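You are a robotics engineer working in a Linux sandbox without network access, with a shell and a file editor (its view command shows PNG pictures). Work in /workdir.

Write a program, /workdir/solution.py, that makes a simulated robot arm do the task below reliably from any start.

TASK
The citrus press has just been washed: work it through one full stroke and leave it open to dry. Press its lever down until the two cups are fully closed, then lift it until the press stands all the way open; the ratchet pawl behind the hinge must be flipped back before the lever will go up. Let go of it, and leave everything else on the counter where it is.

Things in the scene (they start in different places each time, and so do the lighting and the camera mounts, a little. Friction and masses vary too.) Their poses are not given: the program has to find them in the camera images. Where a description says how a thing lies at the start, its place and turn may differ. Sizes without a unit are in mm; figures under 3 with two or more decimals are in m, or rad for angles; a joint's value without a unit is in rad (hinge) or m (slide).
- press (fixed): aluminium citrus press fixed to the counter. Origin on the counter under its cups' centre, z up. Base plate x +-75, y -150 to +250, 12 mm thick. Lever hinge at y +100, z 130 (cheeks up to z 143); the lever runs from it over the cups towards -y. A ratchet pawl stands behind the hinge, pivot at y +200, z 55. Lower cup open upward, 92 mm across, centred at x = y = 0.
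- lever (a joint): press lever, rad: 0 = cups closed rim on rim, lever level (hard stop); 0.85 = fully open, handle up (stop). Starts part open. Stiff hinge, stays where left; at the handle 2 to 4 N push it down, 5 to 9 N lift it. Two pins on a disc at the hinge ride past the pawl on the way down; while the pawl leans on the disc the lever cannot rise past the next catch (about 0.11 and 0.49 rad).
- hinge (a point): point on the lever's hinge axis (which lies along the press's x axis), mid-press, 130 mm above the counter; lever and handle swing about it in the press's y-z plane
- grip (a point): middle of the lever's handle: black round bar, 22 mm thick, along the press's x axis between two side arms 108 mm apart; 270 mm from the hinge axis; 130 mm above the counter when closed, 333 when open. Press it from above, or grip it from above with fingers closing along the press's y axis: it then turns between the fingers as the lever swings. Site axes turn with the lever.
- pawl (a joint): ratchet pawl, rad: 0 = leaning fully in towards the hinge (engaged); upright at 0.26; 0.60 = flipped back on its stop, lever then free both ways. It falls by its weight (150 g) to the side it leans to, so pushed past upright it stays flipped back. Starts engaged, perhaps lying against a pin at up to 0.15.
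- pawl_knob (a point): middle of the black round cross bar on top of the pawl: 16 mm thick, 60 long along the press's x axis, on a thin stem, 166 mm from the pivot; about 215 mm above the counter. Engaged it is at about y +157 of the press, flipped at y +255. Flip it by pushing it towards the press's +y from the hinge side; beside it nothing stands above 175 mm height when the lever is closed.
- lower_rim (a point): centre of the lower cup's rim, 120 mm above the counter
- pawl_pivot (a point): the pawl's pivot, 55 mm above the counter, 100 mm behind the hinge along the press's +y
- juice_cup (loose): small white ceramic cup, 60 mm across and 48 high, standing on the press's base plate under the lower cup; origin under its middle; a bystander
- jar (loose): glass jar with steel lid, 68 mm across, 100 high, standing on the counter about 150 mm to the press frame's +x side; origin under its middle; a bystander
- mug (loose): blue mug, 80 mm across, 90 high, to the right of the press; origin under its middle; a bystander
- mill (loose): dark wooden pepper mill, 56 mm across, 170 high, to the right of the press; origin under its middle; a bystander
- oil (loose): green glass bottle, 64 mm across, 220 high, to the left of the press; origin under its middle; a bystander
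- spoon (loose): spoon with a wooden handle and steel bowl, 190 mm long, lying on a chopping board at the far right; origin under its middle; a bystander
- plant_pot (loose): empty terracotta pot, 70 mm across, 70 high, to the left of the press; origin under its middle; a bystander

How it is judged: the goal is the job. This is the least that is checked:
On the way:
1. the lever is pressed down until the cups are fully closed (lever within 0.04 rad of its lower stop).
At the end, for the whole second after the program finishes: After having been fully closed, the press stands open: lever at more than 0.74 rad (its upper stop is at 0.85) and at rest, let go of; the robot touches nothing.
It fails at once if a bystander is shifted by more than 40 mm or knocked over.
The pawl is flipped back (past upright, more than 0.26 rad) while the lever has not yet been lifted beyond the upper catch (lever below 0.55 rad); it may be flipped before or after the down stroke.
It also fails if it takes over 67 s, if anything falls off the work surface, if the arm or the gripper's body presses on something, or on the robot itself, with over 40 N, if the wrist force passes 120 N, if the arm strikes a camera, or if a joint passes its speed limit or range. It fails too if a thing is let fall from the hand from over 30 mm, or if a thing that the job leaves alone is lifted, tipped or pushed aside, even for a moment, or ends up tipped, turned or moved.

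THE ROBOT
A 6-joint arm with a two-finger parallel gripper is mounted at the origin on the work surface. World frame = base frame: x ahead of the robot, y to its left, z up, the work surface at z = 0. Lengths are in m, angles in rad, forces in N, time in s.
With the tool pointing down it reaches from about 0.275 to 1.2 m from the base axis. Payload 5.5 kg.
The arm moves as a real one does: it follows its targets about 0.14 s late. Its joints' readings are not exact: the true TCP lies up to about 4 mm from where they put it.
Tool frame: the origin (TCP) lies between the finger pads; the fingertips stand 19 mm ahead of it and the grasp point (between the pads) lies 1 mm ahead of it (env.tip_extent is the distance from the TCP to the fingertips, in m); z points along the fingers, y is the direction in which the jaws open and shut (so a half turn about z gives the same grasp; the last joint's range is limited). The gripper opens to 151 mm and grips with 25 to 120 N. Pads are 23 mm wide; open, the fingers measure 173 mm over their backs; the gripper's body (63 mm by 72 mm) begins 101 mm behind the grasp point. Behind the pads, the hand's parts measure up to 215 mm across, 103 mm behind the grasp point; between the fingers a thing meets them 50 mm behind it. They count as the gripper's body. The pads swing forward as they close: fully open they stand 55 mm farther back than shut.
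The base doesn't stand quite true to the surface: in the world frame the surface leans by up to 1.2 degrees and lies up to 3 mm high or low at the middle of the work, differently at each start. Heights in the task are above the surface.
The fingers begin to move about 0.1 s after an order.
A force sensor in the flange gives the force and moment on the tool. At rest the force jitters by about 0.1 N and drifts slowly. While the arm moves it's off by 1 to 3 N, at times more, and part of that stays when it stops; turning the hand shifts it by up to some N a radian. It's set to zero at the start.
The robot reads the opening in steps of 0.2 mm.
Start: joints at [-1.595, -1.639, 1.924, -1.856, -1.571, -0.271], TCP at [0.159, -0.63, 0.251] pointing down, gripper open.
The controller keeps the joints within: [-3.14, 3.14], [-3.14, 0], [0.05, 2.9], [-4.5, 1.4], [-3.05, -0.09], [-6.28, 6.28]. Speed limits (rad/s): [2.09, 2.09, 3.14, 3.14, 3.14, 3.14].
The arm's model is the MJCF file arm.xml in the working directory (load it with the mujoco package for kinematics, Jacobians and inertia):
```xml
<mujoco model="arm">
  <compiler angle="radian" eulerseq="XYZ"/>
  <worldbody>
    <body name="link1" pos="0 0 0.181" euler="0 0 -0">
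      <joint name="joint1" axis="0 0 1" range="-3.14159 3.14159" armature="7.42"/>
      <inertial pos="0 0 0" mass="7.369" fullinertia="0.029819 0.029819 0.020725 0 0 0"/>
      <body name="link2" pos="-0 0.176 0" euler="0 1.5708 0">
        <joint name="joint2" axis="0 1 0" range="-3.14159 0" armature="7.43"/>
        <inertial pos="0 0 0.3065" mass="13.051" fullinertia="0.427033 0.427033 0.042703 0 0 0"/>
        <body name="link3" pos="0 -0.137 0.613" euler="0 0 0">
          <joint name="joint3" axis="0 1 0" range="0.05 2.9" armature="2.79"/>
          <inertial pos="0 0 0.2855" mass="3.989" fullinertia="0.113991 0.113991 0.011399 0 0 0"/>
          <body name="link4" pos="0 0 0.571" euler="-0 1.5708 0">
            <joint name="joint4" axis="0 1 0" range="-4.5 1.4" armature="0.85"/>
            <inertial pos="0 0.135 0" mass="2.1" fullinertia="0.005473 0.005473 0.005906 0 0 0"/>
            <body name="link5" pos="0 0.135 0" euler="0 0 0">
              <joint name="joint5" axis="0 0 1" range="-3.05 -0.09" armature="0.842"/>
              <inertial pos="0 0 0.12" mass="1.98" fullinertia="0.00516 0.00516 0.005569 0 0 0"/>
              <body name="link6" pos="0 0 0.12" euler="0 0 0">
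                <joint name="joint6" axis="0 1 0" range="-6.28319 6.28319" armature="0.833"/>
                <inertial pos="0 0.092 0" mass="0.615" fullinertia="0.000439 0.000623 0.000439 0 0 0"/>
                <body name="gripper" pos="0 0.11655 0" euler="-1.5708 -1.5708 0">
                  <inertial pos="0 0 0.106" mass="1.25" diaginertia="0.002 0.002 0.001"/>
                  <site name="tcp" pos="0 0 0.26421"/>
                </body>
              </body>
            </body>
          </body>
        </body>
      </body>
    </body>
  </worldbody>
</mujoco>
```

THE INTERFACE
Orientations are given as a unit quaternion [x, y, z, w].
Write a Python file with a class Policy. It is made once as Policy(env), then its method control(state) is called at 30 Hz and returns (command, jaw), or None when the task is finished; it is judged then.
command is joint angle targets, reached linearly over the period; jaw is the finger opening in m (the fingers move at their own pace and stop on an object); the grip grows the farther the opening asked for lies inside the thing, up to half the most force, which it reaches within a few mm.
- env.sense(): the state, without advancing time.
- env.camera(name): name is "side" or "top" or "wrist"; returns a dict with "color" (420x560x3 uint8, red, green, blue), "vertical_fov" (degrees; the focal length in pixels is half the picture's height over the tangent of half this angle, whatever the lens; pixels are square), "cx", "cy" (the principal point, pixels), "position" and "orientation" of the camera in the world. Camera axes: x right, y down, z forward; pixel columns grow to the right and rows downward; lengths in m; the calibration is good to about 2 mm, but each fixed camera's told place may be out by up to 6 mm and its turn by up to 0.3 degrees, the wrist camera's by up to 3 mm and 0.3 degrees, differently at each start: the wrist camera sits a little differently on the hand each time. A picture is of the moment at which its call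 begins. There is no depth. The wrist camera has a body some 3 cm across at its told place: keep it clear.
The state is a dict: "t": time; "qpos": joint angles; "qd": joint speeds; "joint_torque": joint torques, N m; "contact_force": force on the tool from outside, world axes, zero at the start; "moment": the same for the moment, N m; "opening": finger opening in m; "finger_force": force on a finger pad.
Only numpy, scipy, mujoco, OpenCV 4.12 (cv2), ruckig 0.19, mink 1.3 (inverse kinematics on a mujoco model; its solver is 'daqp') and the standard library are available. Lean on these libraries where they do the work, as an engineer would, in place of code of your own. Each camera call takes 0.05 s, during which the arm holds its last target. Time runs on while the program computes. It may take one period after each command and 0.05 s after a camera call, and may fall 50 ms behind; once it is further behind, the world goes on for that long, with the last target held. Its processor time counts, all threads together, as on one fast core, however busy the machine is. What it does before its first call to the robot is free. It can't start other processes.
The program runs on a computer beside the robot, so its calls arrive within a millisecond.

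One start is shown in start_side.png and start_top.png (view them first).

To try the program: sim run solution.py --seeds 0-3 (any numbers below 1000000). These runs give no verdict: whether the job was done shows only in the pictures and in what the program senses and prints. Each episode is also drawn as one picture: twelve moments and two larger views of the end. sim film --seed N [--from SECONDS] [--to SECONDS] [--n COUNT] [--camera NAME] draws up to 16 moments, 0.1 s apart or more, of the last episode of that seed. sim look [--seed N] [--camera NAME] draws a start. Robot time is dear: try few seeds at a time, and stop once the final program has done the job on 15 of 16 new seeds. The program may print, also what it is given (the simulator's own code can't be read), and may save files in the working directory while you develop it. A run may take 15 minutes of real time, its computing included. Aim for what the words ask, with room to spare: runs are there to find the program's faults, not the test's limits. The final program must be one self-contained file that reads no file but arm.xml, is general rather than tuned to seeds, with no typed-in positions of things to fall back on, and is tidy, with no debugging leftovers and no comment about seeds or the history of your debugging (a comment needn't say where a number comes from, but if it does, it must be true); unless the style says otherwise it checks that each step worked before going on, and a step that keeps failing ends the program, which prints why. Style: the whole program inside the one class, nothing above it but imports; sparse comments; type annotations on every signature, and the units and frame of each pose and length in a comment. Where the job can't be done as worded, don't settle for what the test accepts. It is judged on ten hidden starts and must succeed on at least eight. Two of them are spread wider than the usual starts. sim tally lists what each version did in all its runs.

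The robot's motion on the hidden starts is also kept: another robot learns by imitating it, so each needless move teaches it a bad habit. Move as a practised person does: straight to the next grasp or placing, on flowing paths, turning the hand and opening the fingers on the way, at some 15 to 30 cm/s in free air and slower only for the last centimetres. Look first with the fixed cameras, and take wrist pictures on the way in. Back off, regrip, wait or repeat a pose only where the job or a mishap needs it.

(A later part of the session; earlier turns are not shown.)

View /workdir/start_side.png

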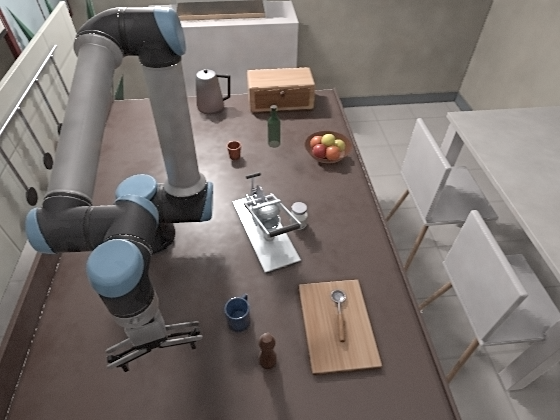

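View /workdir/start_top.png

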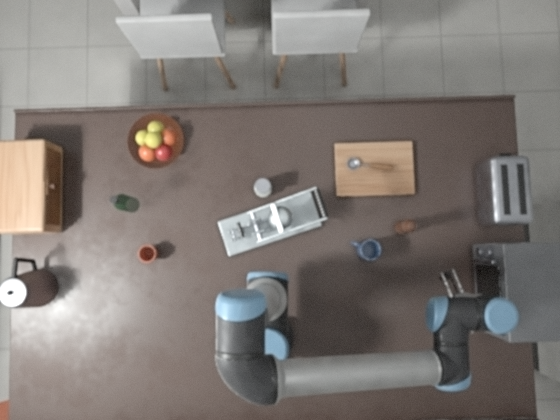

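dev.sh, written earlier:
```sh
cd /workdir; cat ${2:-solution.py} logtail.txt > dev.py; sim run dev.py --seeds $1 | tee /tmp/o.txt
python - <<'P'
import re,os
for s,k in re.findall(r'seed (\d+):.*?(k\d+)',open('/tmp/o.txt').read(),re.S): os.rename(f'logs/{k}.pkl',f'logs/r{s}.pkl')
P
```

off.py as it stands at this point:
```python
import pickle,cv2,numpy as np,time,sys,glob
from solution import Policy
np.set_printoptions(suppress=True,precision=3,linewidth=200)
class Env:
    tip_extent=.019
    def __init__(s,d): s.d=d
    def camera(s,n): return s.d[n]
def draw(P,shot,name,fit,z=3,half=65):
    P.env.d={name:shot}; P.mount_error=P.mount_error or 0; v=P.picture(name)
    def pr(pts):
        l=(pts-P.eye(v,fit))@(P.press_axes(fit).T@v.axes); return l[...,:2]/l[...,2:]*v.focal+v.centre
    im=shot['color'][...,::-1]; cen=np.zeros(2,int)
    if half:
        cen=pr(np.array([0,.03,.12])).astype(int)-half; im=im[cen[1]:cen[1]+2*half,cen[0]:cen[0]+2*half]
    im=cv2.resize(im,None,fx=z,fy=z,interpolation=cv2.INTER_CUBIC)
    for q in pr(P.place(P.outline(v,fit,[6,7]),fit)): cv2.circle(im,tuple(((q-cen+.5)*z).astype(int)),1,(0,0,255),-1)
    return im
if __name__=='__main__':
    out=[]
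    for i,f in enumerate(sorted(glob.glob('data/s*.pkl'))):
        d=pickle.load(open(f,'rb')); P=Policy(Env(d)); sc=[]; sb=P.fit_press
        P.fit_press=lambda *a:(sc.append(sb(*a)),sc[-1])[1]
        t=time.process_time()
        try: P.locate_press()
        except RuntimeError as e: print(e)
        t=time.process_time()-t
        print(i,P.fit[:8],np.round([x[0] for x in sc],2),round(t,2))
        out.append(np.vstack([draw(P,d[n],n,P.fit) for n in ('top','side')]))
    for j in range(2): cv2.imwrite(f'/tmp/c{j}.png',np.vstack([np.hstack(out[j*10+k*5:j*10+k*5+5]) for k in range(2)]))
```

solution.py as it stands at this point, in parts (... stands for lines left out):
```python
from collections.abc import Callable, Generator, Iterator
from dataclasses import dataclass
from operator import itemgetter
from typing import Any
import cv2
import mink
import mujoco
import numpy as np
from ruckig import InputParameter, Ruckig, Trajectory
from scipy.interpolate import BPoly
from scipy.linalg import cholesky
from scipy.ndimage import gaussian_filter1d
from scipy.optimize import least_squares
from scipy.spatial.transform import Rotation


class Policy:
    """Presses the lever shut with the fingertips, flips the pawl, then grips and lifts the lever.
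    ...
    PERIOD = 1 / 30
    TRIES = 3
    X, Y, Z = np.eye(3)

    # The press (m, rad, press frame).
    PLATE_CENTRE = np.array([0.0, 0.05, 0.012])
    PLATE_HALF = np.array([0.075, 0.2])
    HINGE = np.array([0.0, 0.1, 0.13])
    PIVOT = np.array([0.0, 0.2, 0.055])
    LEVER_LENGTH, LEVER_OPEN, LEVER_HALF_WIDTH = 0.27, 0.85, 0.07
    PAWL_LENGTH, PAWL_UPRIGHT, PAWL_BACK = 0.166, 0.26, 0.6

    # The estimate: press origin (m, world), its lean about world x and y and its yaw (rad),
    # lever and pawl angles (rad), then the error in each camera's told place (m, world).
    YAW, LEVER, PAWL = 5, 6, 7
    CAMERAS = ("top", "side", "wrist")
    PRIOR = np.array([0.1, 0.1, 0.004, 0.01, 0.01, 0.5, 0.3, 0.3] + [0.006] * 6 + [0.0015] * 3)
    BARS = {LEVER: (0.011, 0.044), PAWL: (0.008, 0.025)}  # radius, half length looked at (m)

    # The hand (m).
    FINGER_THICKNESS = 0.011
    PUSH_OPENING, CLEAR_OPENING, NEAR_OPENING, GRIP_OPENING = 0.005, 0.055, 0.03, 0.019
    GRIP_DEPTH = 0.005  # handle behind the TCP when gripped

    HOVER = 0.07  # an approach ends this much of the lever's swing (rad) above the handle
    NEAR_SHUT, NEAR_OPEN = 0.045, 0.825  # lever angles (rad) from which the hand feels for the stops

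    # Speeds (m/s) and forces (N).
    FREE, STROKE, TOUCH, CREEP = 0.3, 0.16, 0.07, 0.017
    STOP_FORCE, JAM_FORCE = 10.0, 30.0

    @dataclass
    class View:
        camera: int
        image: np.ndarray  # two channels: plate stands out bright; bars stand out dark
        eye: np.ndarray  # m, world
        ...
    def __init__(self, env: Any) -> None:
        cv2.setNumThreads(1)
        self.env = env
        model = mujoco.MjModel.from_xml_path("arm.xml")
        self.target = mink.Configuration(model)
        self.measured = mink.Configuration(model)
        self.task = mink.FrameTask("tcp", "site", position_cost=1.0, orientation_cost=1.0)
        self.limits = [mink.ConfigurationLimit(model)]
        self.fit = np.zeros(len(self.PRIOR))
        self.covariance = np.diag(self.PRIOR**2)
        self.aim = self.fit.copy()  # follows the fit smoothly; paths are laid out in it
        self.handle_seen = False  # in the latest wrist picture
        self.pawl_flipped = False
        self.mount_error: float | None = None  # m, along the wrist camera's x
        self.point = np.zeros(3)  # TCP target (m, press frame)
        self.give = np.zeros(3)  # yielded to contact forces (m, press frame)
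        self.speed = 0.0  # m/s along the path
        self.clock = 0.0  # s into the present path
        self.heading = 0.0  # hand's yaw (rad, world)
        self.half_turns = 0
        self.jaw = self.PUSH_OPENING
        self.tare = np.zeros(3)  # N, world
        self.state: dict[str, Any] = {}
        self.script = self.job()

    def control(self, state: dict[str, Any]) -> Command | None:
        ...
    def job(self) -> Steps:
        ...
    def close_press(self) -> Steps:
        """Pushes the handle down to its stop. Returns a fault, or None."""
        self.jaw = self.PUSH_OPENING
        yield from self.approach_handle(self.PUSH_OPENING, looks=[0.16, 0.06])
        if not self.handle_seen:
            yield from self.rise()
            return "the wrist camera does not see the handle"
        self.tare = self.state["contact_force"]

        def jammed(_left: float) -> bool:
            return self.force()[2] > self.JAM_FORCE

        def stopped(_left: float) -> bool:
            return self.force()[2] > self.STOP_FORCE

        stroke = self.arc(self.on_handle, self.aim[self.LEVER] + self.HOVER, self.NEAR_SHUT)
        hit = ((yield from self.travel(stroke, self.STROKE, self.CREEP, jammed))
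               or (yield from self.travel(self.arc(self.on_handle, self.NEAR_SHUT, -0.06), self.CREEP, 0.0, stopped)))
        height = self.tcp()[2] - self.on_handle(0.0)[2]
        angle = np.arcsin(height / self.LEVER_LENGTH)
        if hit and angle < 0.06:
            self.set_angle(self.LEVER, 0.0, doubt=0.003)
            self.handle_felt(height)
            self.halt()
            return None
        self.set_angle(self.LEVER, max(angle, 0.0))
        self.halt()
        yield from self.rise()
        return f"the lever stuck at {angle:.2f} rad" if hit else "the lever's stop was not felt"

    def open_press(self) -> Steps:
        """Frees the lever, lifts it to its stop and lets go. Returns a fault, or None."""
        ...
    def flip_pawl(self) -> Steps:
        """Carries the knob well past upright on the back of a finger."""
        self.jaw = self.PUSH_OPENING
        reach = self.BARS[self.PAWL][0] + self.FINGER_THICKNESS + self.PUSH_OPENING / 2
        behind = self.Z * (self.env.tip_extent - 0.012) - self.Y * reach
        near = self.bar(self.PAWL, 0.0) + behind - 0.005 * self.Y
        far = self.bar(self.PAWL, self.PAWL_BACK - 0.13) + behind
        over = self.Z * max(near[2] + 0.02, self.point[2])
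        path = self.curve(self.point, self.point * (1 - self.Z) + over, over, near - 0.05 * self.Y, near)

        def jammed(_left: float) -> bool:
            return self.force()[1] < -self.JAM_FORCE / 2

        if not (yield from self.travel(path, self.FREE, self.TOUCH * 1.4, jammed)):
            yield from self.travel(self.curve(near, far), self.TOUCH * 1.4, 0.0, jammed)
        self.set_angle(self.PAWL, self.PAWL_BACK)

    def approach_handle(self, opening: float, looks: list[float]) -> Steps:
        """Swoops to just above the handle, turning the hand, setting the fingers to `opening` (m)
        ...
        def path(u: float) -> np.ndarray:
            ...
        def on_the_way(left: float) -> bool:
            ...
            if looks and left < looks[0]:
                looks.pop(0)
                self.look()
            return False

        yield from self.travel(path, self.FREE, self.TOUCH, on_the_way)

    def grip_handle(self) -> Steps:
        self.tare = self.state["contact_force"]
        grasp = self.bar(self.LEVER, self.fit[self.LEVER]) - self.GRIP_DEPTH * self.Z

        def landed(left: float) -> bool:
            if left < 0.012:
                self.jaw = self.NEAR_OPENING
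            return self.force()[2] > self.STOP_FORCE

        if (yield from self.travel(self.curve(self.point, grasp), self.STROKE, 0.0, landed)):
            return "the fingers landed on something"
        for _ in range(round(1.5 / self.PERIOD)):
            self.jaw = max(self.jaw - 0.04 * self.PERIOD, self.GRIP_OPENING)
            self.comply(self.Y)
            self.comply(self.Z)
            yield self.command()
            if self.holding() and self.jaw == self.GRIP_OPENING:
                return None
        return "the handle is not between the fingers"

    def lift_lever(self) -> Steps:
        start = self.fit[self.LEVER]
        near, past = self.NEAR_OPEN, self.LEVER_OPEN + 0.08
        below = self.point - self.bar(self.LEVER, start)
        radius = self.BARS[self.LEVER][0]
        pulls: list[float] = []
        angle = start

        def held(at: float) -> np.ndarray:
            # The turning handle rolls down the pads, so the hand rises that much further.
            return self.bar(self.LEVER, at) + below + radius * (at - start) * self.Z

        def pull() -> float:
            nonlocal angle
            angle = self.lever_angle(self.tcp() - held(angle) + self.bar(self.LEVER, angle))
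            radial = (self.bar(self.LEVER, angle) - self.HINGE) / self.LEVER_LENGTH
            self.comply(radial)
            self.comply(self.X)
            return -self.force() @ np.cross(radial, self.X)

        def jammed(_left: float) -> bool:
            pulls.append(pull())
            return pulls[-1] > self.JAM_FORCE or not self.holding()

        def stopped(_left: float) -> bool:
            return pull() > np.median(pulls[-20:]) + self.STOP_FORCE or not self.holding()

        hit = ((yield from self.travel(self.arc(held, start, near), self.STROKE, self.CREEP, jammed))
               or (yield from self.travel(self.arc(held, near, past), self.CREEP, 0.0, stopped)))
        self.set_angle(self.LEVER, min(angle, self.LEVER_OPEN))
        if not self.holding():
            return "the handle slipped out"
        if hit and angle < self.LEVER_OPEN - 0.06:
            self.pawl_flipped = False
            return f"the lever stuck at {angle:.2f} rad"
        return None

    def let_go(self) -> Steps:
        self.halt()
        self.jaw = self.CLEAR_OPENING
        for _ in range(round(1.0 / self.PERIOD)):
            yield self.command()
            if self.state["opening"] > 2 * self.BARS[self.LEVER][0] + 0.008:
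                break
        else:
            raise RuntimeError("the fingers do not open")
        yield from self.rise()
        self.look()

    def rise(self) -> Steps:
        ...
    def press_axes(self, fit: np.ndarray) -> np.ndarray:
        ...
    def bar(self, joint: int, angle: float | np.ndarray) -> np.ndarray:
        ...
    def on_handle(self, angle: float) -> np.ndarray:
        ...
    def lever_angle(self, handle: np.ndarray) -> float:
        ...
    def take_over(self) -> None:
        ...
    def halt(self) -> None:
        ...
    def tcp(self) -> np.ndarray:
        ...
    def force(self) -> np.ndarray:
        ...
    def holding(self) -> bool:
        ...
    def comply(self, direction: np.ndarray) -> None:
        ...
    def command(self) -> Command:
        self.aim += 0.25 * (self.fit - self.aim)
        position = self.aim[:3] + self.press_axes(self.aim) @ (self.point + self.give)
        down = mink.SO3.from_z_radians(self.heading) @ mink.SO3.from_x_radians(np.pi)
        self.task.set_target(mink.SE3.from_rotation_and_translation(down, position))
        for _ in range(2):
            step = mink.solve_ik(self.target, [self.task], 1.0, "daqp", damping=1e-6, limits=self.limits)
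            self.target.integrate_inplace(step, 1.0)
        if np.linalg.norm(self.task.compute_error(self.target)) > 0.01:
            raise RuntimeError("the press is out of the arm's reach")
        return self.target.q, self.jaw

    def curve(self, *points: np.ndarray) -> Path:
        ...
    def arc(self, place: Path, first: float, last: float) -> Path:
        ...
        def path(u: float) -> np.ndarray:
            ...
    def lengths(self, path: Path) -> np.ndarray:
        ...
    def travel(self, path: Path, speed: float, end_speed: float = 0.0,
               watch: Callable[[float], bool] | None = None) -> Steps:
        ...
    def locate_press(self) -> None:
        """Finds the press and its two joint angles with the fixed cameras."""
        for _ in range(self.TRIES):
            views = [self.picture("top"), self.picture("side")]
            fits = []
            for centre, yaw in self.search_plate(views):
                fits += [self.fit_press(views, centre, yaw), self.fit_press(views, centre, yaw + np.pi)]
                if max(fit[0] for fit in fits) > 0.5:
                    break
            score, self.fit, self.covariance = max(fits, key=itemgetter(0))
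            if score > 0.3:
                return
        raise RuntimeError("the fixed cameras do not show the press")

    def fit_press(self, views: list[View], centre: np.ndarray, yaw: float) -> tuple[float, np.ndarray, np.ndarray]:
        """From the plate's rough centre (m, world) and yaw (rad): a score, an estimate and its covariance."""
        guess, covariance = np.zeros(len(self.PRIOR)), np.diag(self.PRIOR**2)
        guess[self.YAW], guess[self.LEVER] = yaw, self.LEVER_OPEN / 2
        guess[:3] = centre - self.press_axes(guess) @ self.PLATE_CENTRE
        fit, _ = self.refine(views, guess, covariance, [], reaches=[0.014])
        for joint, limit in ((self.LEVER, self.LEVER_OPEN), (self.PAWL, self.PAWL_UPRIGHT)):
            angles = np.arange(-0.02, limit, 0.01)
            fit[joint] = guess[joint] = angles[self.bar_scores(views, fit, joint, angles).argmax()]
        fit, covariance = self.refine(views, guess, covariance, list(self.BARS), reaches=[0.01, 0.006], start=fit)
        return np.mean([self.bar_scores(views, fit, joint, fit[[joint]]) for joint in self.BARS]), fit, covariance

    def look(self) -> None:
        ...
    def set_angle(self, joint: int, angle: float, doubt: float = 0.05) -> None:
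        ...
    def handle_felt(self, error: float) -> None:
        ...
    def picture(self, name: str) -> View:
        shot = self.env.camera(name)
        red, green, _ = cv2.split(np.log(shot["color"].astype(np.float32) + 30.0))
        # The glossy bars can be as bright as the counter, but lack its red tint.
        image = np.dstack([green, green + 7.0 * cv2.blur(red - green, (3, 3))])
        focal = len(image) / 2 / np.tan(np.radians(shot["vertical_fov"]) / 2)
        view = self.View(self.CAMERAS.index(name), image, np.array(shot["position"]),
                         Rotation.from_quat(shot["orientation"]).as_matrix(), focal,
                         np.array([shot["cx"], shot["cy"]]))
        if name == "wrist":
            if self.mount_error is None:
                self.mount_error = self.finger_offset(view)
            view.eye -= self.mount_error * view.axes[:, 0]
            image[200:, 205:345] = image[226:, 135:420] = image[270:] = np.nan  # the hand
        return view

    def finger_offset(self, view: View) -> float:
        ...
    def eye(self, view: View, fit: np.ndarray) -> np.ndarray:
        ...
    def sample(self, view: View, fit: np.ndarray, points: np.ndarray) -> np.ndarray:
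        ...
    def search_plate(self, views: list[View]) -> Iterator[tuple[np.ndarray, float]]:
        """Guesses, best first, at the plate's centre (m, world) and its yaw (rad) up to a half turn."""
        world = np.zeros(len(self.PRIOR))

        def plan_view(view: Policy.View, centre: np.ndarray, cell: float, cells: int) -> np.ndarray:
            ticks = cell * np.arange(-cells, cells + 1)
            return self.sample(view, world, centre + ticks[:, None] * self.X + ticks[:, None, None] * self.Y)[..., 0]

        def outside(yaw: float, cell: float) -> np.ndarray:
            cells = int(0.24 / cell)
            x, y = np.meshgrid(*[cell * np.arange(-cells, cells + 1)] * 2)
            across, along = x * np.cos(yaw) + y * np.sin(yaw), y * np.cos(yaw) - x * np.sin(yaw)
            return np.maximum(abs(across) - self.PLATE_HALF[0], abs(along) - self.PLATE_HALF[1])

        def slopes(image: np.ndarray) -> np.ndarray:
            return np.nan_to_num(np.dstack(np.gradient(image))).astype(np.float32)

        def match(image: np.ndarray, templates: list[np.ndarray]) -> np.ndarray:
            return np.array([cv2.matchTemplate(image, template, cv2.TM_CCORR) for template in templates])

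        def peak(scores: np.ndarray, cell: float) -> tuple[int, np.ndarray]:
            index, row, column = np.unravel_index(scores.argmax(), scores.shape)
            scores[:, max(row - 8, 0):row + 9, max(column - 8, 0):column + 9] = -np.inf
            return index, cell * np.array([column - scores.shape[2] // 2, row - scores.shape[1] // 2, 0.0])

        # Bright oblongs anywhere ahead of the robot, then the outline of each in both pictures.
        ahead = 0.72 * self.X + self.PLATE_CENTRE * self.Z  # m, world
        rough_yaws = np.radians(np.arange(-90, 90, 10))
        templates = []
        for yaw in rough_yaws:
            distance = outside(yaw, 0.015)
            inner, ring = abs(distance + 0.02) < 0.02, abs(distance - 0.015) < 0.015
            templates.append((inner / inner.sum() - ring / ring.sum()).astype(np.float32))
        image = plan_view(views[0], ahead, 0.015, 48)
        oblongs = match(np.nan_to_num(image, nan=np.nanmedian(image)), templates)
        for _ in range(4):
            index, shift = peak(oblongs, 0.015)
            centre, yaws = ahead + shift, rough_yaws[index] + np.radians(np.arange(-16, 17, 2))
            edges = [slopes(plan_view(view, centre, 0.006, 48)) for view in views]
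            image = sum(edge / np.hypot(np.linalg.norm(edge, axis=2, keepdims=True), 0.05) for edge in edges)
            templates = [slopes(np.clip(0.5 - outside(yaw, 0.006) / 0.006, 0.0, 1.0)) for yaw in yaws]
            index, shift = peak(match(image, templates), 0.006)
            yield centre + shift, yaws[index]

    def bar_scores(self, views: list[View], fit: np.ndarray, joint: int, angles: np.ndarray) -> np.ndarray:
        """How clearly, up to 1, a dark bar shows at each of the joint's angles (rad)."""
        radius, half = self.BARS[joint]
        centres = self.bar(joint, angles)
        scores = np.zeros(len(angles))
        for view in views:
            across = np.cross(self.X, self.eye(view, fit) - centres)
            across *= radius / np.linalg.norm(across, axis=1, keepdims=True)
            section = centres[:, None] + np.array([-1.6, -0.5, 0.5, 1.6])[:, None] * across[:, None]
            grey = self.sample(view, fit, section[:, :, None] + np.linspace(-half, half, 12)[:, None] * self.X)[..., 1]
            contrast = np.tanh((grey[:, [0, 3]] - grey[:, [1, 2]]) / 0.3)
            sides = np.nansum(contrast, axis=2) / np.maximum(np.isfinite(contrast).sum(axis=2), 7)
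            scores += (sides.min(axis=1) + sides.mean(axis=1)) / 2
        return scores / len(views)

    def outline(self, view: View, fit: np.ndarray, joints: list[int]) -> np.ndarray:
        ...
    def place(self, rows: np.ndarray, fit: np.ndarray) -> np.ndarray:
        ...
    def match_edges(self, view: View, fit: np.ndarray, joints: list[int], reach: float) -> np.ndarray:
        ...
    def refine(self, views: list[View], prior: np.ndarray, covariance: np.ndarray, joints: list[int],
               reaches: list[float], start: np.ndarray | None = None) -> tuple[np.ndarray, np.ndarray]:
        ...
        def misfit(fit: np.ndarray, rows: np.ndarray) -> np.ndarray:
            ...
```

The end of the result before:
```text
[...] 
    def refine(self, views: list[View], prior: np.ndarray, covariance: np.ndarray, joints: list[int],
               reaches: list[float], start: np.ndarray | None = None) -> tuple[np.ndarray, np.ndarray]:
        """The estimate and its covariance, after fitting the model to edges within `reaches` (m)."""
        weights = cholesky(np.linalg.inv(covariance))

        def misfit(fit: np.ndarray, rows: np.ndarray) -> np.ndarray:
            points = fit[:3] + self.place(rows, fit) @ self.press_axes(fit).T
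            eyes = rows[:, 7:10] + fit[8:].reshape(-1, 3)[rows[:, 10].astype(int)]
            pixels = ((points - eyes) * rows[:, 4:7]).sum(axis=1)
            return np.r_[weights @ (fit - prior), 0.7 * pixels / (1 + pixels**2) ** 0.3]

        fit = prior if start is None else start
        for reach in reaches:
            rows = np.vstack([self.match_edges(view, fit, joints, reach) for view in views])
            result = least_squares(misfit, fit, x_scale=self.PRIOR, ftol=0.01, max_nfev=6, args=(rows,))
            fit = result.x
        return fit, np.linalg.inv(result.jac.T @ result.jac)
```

```bash
cd /workdir; python - <<'E'
t=open('solution.py').read()
def rep(a,b):
    global t
    assert t.count(a)==1,a
    t=t.replace(a,b)
rep('''        self.jaw = self.PUSH_OPENING
        yield from self.approach_handle(self.PUSH''','''        yield from self.approach_handle(self.PUSH''')
a=t.index("        def jammed(_left: float) -> bool:\n            return self.force()[2]"); b=t.index("        height = self.tcp()")
t=t[:a]+'''        def push() -> float:
            return self.force()[2]

        hit = yield from self.stroke(self.on_handle, self.aim[self.LEVER] + self.HOVER, self.NEAR_SHUT, -0.06, push)
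'''+t[b:]
a=t.index("    def lift_lever"); b=t.index("        self.set_angle(self.LEVER, min(angle")
t=t[:a]+'''    def lift_lever(self) -> Steps:
        """Swings the gripped handle up to its stop. Returns a fault, or None."""
        start = angle = self.fit[self.LEVER]
        offset = self.point - self.bar(self.LEVER, start)  # handle to TCP (m, press frame)

        def held(at: float) -> np.ndarray:
            # The turning handle rolls down the pads, so the hand rises that much further.
            return self.bar(self.LEVER, at) + offset + self.BARS[self.LEVER][0] * (at - start) * self.Z

        def pull() -> float:
            nonlocal angle
            angle = self.lever_angle(self.tcp() - held(angle) + self.bar(self.LEVER, angle))
            radial = (self.bar(self.LEVER, angle) - self.HINGE) / self.LEVER_LENGTH
            self.comply(radial)
            self.comply(self.X)
            return -self.force() @ np.cross(radial, self.X) if self.holding() else np.inf

        hit = yield from self.stroke(held, start, max(self.NEAR_OPEN, start + 0.01), self.LEVER_OPEN + 0.08, pull)
'''+t[b:]
rep('''    def let_go(self) -> Steps:
''','''    def stroke(self, place: Path, start: float, near: float, past: float, load: Callable[[], float]) -> Steps:
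        """Swings the lever briskly from `start` to `near`, then creeps towards `past` (rad), with the TCP at
        `place` (m, press frame) of each angle. Halts and returns True once `load` (N) tells of a stop."""
        loads = [0.0]

        def jammed(_left: float) -> bool:
            loads.append(load())
            return loads[-1] > self.JAM_FORCE

        def stopped(_left: float) -> bool:
            return load() > np.median(loads[-15:]) + self.STOP_FORCE

        return ((yield from self.travel(self.arc(place, start, near), self.STROKE, self.CREEP, jammed))
                or (yield from self.travel(self.arc(place, near, past), self.CREEP, 0.0, stopped)))

    def let_go(self) -> Steps:
        """Opens the fingers, rises clear and looks at the lever."""
''')
rep('''    def grip_handle(self) -> Steps:
''','''    def grip_handle(self) -> Steps:
        """Lowers the fingers round the handle and closes them gently. Returns a fault, or None."""
''')
rep("STOP_FORCE, JAM_FORCE = 10.0, 30.0","STOP_FORCE, JAM_FORCE = 9.0, 30.0")
rep("FREE, STROKE, TOUCH, CREEP = 0.3, 0.16, 0.07, 0.017","FREE, STROKE, FLIP, TOUCH, CREEP = 0.3, 0.16, 0.1, 0.07, 0.017")
t=t.replace("self.TOUCH * 1.4","self.FLIP")
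rep("self.PLATE_CENTRE * self.Z  # m, world","self.PLATE_CENTRE * self.Z  # middle of the area searched (m, world)")
rep("        behind = self.Z * (self.env.tip_extent - 0.012) - self.Y * reach\n","        behind = self.Z * (self.env.tip_extent - 0.012) - self.Y * reach  # knob to TCP (m, press frame)\n")
rep("        angle = np.arcsin(height / self.LEVER_LENGTH)\n","        angle = np.arcsin(np.clip(height / self.LEVER_LENGTH, -1.0, 1.0))\n")
rep("        self.half_turns = 0\n","        self.half_turns = 0  # between the press's yaw and the hand's\n")
rep("        self.jaw = self.PUSH_OPENING\n        self.tare = np","        self.jaw = self.PUSH_OPENING  # m\n        self.tare = np")
open('solution.py','w').write(t)
m=t+'''

Good = Policy
class Policy(Good):
    nc=0; nf=0; off=0.0
    def on_handle(s,a): return super().on_handle(a)+np.array([0,s.off,0])
    def close_press(s):
        s.nc+=1; s.off=-0.04 if s.nc==1 else 0.0
        return (yield from super().close_press())
    def flip_pawl(s):
        s.nf+=1
        if s.nf<3:
            s.env.tip_extent+=0.04
            yield from super().flip_pawl()
            s.env.tip_extent-=0.04; s.blind=s.nf==2
        else: yield from super().flip_pawl()
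    blind=False
    def approach_handle(s,*a,**k):
        yield from super().approach_handle(*a,**k)
        if s.blind: s.fit[7]=0.6; s.blind=False
'''
open('mishap.py','w').write(m)
E
awk 'length>120' solution.py
cat > stress.py <<'E'
import pickle,glob,numpy as np,copy
from scipy.spatial.transform import Rotation as R
from off import *
rng=np.random.default_rng(0); E=[]
for f in sorted(glob.glob('data/s*.pkl')):
    d=pickle.load(open(f,'rb')); P=Policy(Env(d)); P.locate_press(); ref=P.fit
    for k in range(8):
        e=copy.deepcopy(d)
        for n in ('top','side'):
            c=e[n]; c['position']=c['position']+rng.uniform(-.004,.004,3); c['orientation']=(R.from_quat(c['orientation'])*R.from_rotvec(rng.uniform(-.003,.003,3))).as_quat()
            c['color']=np.clip(255*(c['color']/255)**rng.uniform(.75,1.35)*rng.uniform(.6,1.25)*rng.uniform(.94,1.06,3)+rng.normal(0,2,c['color'].shape),0,255).astype(np.uint8)
        P=Policy(Env(e))
        try: P.locate_press(); x=abs(P.fit-ref)[:8]; E.append(x)
        except RuntimeError: print(f,'fail'); continue
        if x[:2].max()>.015 or x[5]>.04 or x[6]>.06: print(f,x)
print(len(E),np.max(E,0))
E
python stress.py; bash dev.sh 18 mishap.py | cut -c1-170
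```

```text
data/s000.pkl fail
data/s001.pkl [0.011 0.128 0.002 0.003 0.001 0.001 0.063 0.305]
data/s006.pkl [0.005 0.259 0.002 0.002 0.    3.148 0.626 0.251]
data/s009.pkl [0.005 0.008 0.    0.004 0.    0.001 0.113 0.079]
data/s009.pkl [0.005 0.119 0.    0.    0.    3.237 0.586 0.013]
data/s019.pkl [0.028 0.004 0.    0.003 0.002 0.1   0.005 0.009]
data/s019.pkl [0.035 0.008 0.    0.    0.002 0.095 0.005 0.005]
159 [0.035 0.259 0.002 0.004 0.002 3.237 0.626 0.317]
seed 18: ran (14.4 s)
  peaks (forces smoothed over 0.04 s; joint_speed as a share of its limit): {'wrist_N': 83.32, 'joint_speed': 0.3}
  printed:
    look 2.13 [ 0.579 -0.02   0.002  0.005 -0.007 -0.672  0.694 -0.006] -> [ 0.58  -0.026  0.001  0.007 -0.008 -0.675  0.701 -0.001] [0.9, 0.0] 0.083
    look 2.52 [ 0.58  -0.026  0.001  0.007 -0.008 -0.675  0.701 -0.001] -> [ 0.58  -0.025 -0.002  0.003 -0.005 -0.677  0.703  0.002] [0.89, 0.0] 0.075
    moved 6.17 6 0.0 [-0.6 -0.4  0.3]
    close_press: the lever's stop was not felt.
    look 6.97 [ 0.58  -0.025 -0.002  0.003 -0.005 -0.677  0.     0.002] -> [ 0.58  -0.025 -0.002  0.003 -0.005 -0.676  0.     0.002] [0.2, 0.0] 0.068
    look 7.62 [ 0.58  -0.025 -0.002  0.003 -0.005 -0.676  0.     0.002] -> [ 0.58  -0.025 -0.002  0.004 -0.006 -0.677 -0.016  0.004] [0.5, 0.0] 0.08
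    moved 10.27 6 0.0 [-0.3 -0.2  1.2]
    close_press: the lever's stop was not felt.
    look 11.07 [ 0.58  -0.025 -0.002  0.004 -0.006 -0.677  0.     0.004] -> [ 0.58  -0.025 -0.002  0.004 -0.005 -0.676  0.     0.003] [0.3, 0.0] 0.058
    moved 11.68 6 0.69 [0.4 0.2 8.3]
    look 11.68 [ 0.58  -0.025 -0.002  0.004 -0.005 -0.676  0.     0.003] -> [ 0.58  -0.026 -0.001  0.001 -0.005 -0.676  0.704  0.001] [0.48, 0.0] 0.052
    moved 12.3 6 0.73 [ -9.7 -46.6  32.8]
    close_press: the lever stuck at 0.73 rad.
    Giving up: the lever stuck at 0.73 rad.
    k32050468
seed 18 drawn, picture: /workdir/pics/film_27_18.png
1 run
```

```bash
cd /workdir; cat > stress.py <<'E'
import pickle,glob,numpy as np,copy,sys
from scipy.spatial.transform import Rotation as R
from off import *
E=[]; ims=[]; S=[]
for i,f in enumerate(sorted(glob.glob('data/s*.pkl'))):
    d=pickle.load(open(f,'rb')); P=Policy(Env(d)); P.locate_press(); ref=P.fit
    for k in range(int(sys.argv[1])):
        e=copy.deepcopy(d); rng=np.random.default_rng([i,k])
        for n in ('top','side'):
            c=e[n]; c['position']=c['position']+rng.uniform(-.004,.004,3); c['orientation']=(R.from_quat(c['orientation'])*R.from_rotvec(rng.uniform(-.003,.003,3))).as_quat()
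            c['color']=np.clip(255*(c['color']/255)**rng.uniform(.75,1.35)*rng.uniform(.6,1.25)*rng.uniform(.94,1.06,3)+rng.normal(0,2,c['color'].shape),0,255).astype(np.uint8)
        P=Policy(Env(e)); sc=[]; sb=P.fit_press; P.fit_press=lambda *a:(sc.append(sb(*a)),sc[-1])[1]
        try: P.locate_press()
        except RuntimeError: print(f,'fail')
        x=abs(P.fit-ref)[:8]; E.append(x); S.append((len(sc),max(x[0] for x in sc)))
        if x[:2].max()>.015 or x[5]>.04 or x[6]>.06:
            print(f,k,x,np.round([x[0] for x in sc[:6]],2))
            try: ims.append(np.vstack([cv2.resize(draw(P,e[n],n,sc[0][1]),(390,390)) for n in ('top','side')]))
            except Exception: pass
print(len(E),np.max(E,0),np.mean(S,0),np.percentile(np.array(S)[:,1],[0,2,10]))
ims=ims[:10]
while len(ims)%5: ims.append(ims[0]*0)
if ims: cv2.imwrite('/tmp/z.png',np.vstack([np.hstack(ims[i:i+5]) for i in range(0,len(ims),5)]))
E
python stress.py 12
```

View /tmp/z.png

```text
data/s000.pkl fail
data/s000.pkl 10 [0.004 0.003 0.    0.001 0.    0.    0.132 0.02 ] [0.25 0.07 0.23 0.14 0.22 0.15]
data/s001.pkl 4 [0.    0.013 0.001 0.001 0.    0.004 0.116 0.02 ] [0.44 0.12 0.13 0.14 0.09 0.06]
data/s001.pkl 9 [0.    0.012 0.    0.002 0.001 0.003 0.063 0.028] [0.41 0.32 0.27 0.13 0.11 0.06]
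data/s003.pkl 6 [0.002 0.    0.001 0.001 0.    0.    0.226 0.004] [0.43 0.12 0.07 0.17 0.11 0.07]
data/s006.pkl fail
data/s006.pkl 0 [0.003 0.216 0.001 0.004 0.    3.151 0.04  0.032] [0.25 0.19 0.1  0.1  0.13 0.02]
data/s006.pkl 4 [0.001 0.146 0.    0.001 0.001 0.002 0.357 0.036] [ 0.22  0.1   0.1  -0.08  0.32  0.29]
data/s006.pkl 11 [0.001 0.119 0.002 0.004 0.001 0.003 0.286 0.151] [0.15 0.16 0.09 0.03 0.16 0.07]
data/s009.pkl 4 [0.029 0.005 0.001 0.    0.002 0.07  0.006 0.002] [0.65 0.32]
data/s012.pkl 4 [0.004 0.007 0.001 0.    0.002 0.057 0.    0.003] [0.77 0.11]
data/s013.pkl 5 [0.018 0.002 0.    0.001 0.001 0.003 0.005 0.003] [0.74 0.11]
data/s019.pkl 8 [0.032 0.001 0.    0.002 0.002 0.096 0.002 0.003] [0.41 0.16 0.2  0.09 0.14 0.18]
240 [0.032 0.216 0.002 0.004 0.002 3.151 0.357 0.151] [2.608 0.701] [0.248 0.411 0.525]
```

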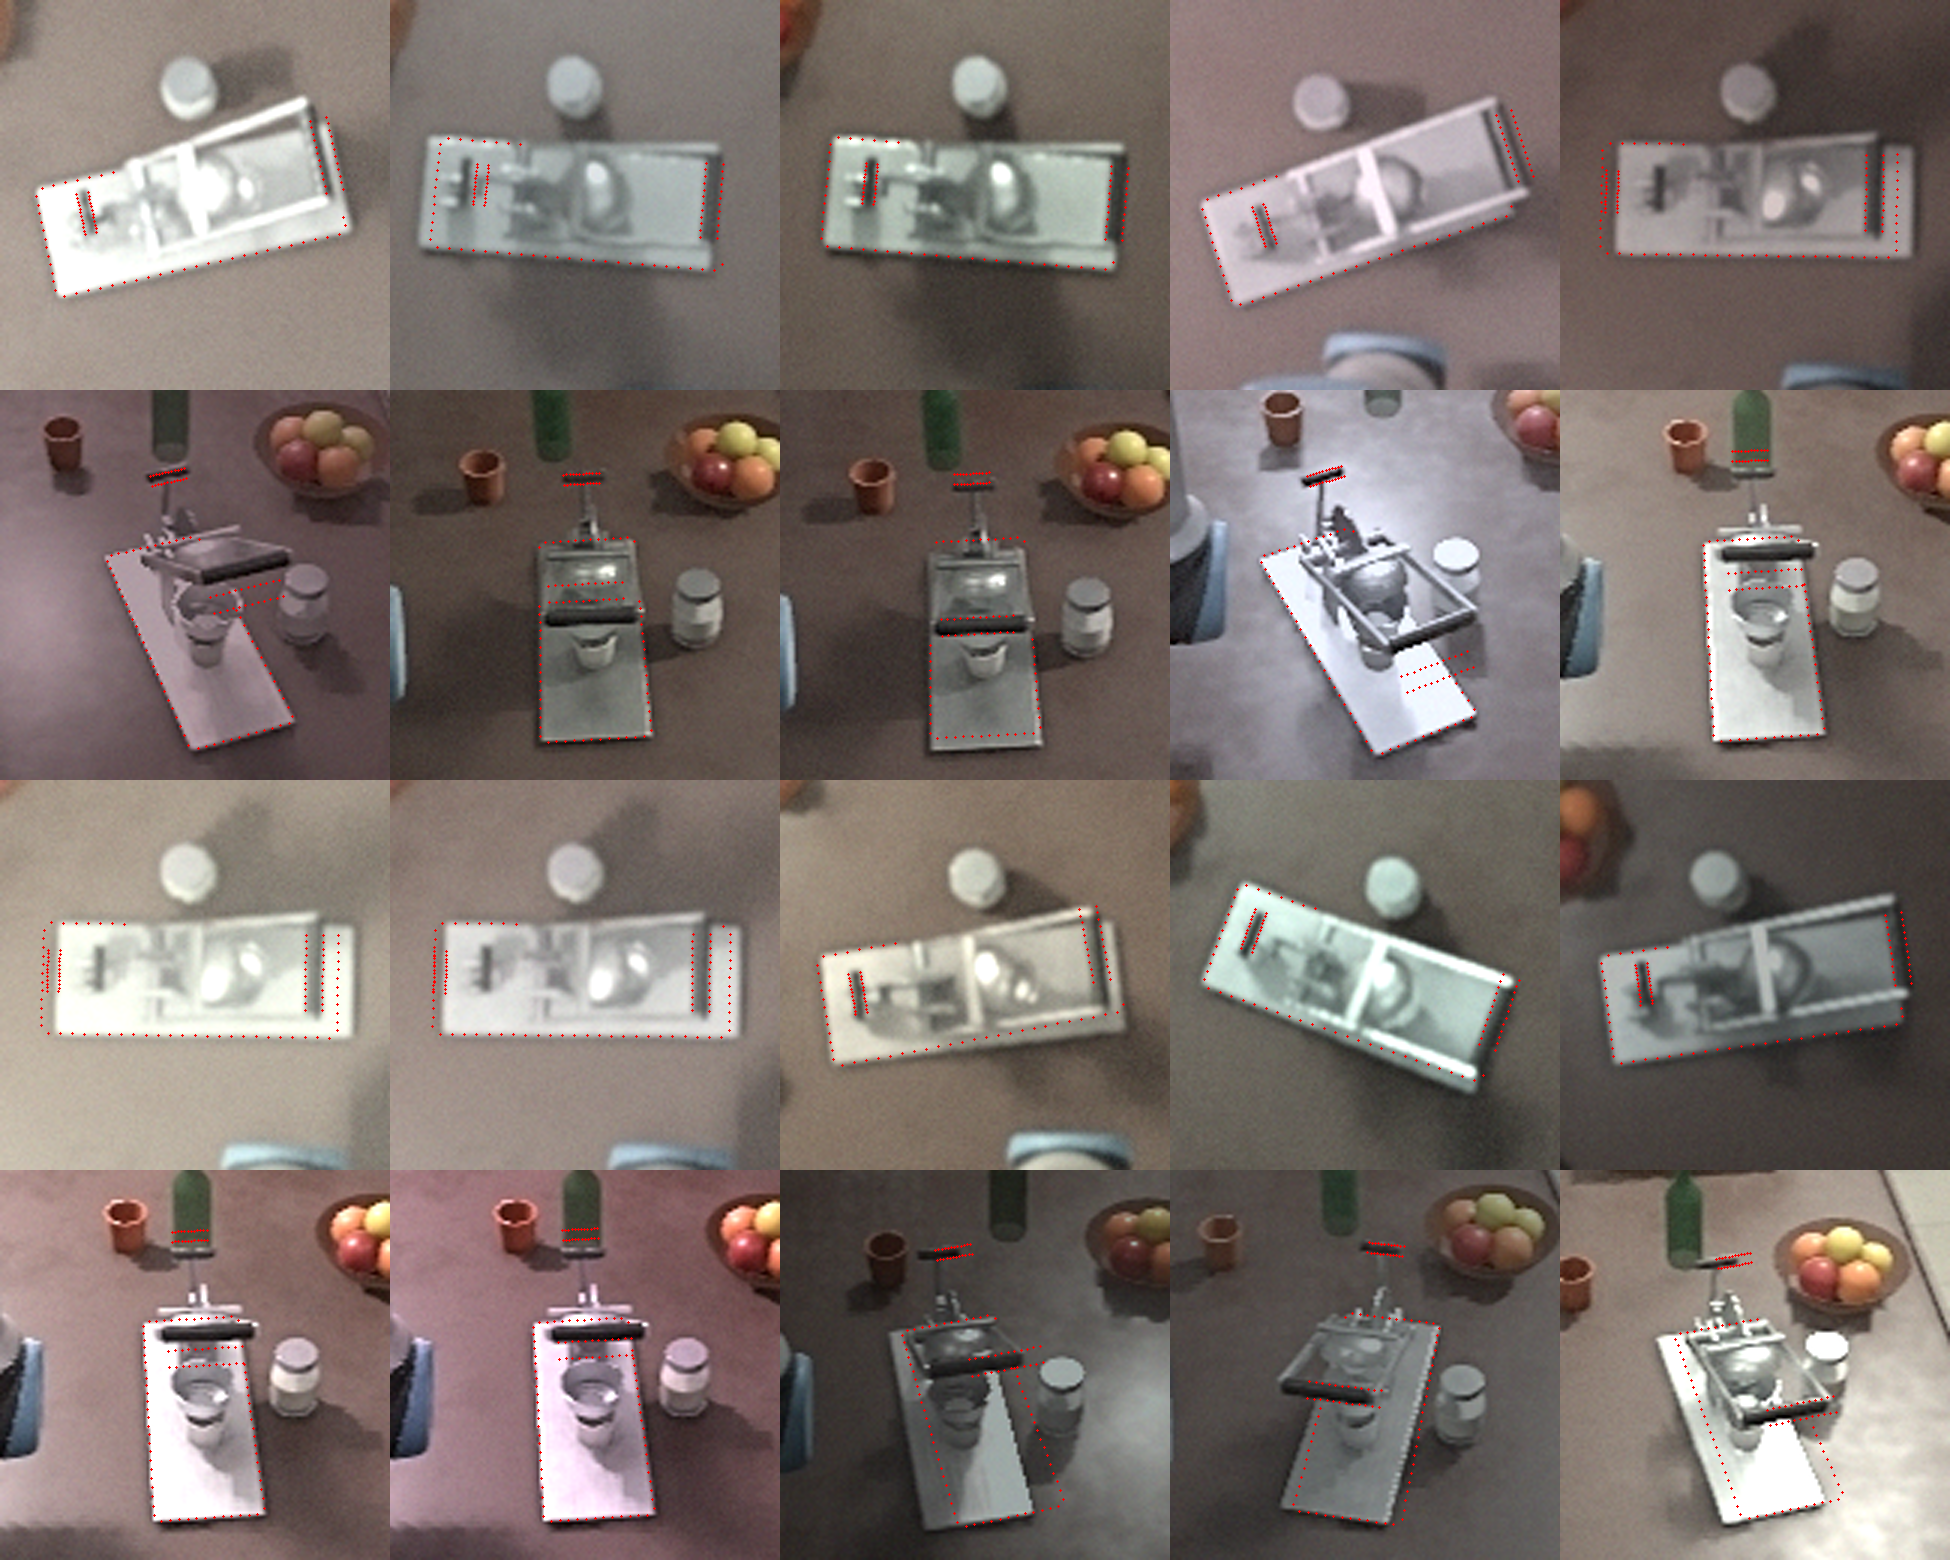

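```bash
cd /workdir; python - <<'E'
t=open('solution.py').read()
def rep(a,b):
    global t
    assert t.count(a)==1,a
    t=t.replace(a,b)
a=t.index("        def peak(scores"); b=t.index("        # Bright oblongs")
t=t[:a]+'''        def peak(scores: np.ndarray) -> tuple[int, ...]:
            return np.unravel_index(scores.argmax(), scores.shape)

        def offset(scores: np.ndarray, row: int, column: int, cell: float) -> np.ndarray:
            return cell * np.array([column - scores.shape[-1] // 2, row - scores.shape[-2] // 2, 0.0])

'''+t[b:]
a=t.index("        for _ in range(4):\n"); b=t.index("    def bar_scores")
t=t[:a]+'''        for _ in range(4):
            index, row, column = peak(oblongs)
            centre = ahead + offset(oblongs, row, column, 0.015)
            oblongs[:, max(row - 14, 0):row + 15, max(column - 14, 0):column + 15] = -np.inf
            yaws = rough_yaws[index] + np.radians(np.arange(-16, 17, 2))
            templates = [slopes(np.clip(0.5 - outside(yaw, 0.006) / 0.006, 0.0, 1.0)) for yaw in yaws]
            edges = [slopes(plan_view(view, centre, 0.006, 50)) for view in views]
            outlines = np.array([match(edge / np.hypot(np.linalg.norm(edge, axis=2, keepdims=True), 0.05), templates)
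                                 for edge in edges])
            # The cameras may disagree by a few cells, so each gets its own centre.
            agreed = (maximum_filter(outlines, size=(1, 1, 5, 5)) + 0.2 * outlines).sum(axis=0)
            index, row, column = peak(agreed)
            window = np.zeros(agreed.shape[1:])
            window[max(row - 2, 0):row + 3, max(column - 2, 0):column + 3] = 1.0
            centres = [centre + offset(window, *peak(scores[index] * window), 0.006) for scores in outlines]
            yield np.array(centres), yaws[index]

'''+t[b:]
rep("import gaussian_filter1d","import gaussian_filter1d, maximum_filter")
rep("at the plate's centre (m, world) and its yaw (rad) up to a half turn.","at the plate's centre in each view (m, world) and its yaw (rad) up to a half turn.")
rep('''            for centre, yaw in self.search_plate(views):
                fits += [self.fit_press(views, centre, yaw), self.fit_press(views, centre, yaw + np.pi)]''','''            for centres, yaw in self.search_plate(views):
                fits += [self.fit_press(views, centres, yaw), self.fit_press(views, centres, yaw + np.pi)]''')
rep("views: list[View], centre: np.ndarray, yaw: float)","views: list[View], centres: np.ndarray, yaw: float)")
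rep("From the plate's rough centre (m, world) and yaw (rad): a score","From the plate's rough centre in each view (m, world) and yaw (rad): a score")
rep("a score, an estimate and its covariance.","score, estimate, covariance.")
rep('''        guess[:3] = centre - self.press_axes(guess) @ self.PLATE_CENTRE
        fit, _ = self.refine(views, guess, covariance, [], reaches=[0.014])
        for joint, limit in ((self.LEVER, self.LEVER_OPEN), (self.PAWL, self.PAWL_UPRIGHT)):''','''        guess[:3] = centres.mean(axis=0) - self.press_axes(guess) @ self.PLATE_CENTRE
        fit = guess.copy()
        fit[8:8 + centres.size] = (centres.mean(axis=0) - centres).ravel()
        fit, _ = self.refine(views, guess, covariance, [], reaches=[0.012], start=fit)
        for joint, limit in ((self.LEVER, self.LEVER_OPEN), (self.PAWL, self.PAWL_ENGAGED)):''')
rep("PAWL_LENGTH, PAWL_UPRIGHT, PAWL_BACK = 0.166, 0.26, 0.6","PAWL_LENGTH, PAWL_ENGAGED, PAWL_UPRIGHT, PAWL_BACK = 0.166, 0.18, 0.26, 0.6")
rep("[0.006] * 6","[0.007] * 6")
# recovery
rep('''            yield from self.rise()
            return "the wrist''','''            yield from self.back_off()
            return "the wrist''')
rep('''        hit = yield from self.stroke(self.on_handle, self.aim[self.LEVER] + self.HOVER, self.NEAR_SHUT, -0.06, push)
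''','''        start = self.aim[self.LEVER] + self.HOVER
        hit = yield from self.stroke(self.on_handle, start, self.NEAR_SHUT, -0.06, push)
''')
rep('''        self.set_angle(self.LEVER, max(angle, 0.0))
        self.halt()
        yield from self.rise()
''','''        # The lever may be anywhere: leave the way the hand came.
        yield from self.travel(self.arc(self.on_handle, angle, start), self.STROKE)
        yield from self.back_off()
''')
rep('''        yield from self.rise()
        self.look()

    def rise(self) -> Steps:
        yield from self.travel(self.curve(self.point, self.point + 0.07 * self.Z), self.FREE)
''','''        yield from self.back_off()

    def back_off(self) -> Steps:
        """Rises clear of the handle and looks at it."""
        yield from self.travel(self.curve(self.point, self.point + 0.07 * self.Z), self.FREE)
        self.look()
''')
rep('''        """Opens the fingers, rises clear and looks at the lever."""\n''','')
rep("        self.aim += 0.25 * (self.fit - self.aim)\n","        most = np.where(np.arange(len(self.fit)) < 3, 0.004, 0.02)  # m or rad a period\n        self.aim += np.clip(0.25 * (self.fit - self.aim), -most, most)\n")
open('solution.py','w').write(t)
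E
awk 'length>120' solution.py; python stress.py 12; cp solution.py /tmp/keep.py
sed -i 's/image = np.dstack(\[green, green + 7.0 \* cv2.blur(red - green, (3, 3))\])/tint = cv2.blur(red - green, (3, 3))\n        image = np.dstack([green - 2.0 * tint, green + 7.0 * tint])/' solution.py; python stress.py 12
```

```text
240 [0.007 0.009 0.001 0.003 0.002 0.004 0.014 0.007] [2.15 0.72] [0.46  0.499 0.563]
240 [0.007 0.009 0.001 0.003 0.002 0.004 0.013 0.007] [2.15  0.721] [0.465 0.497 0.566]
```

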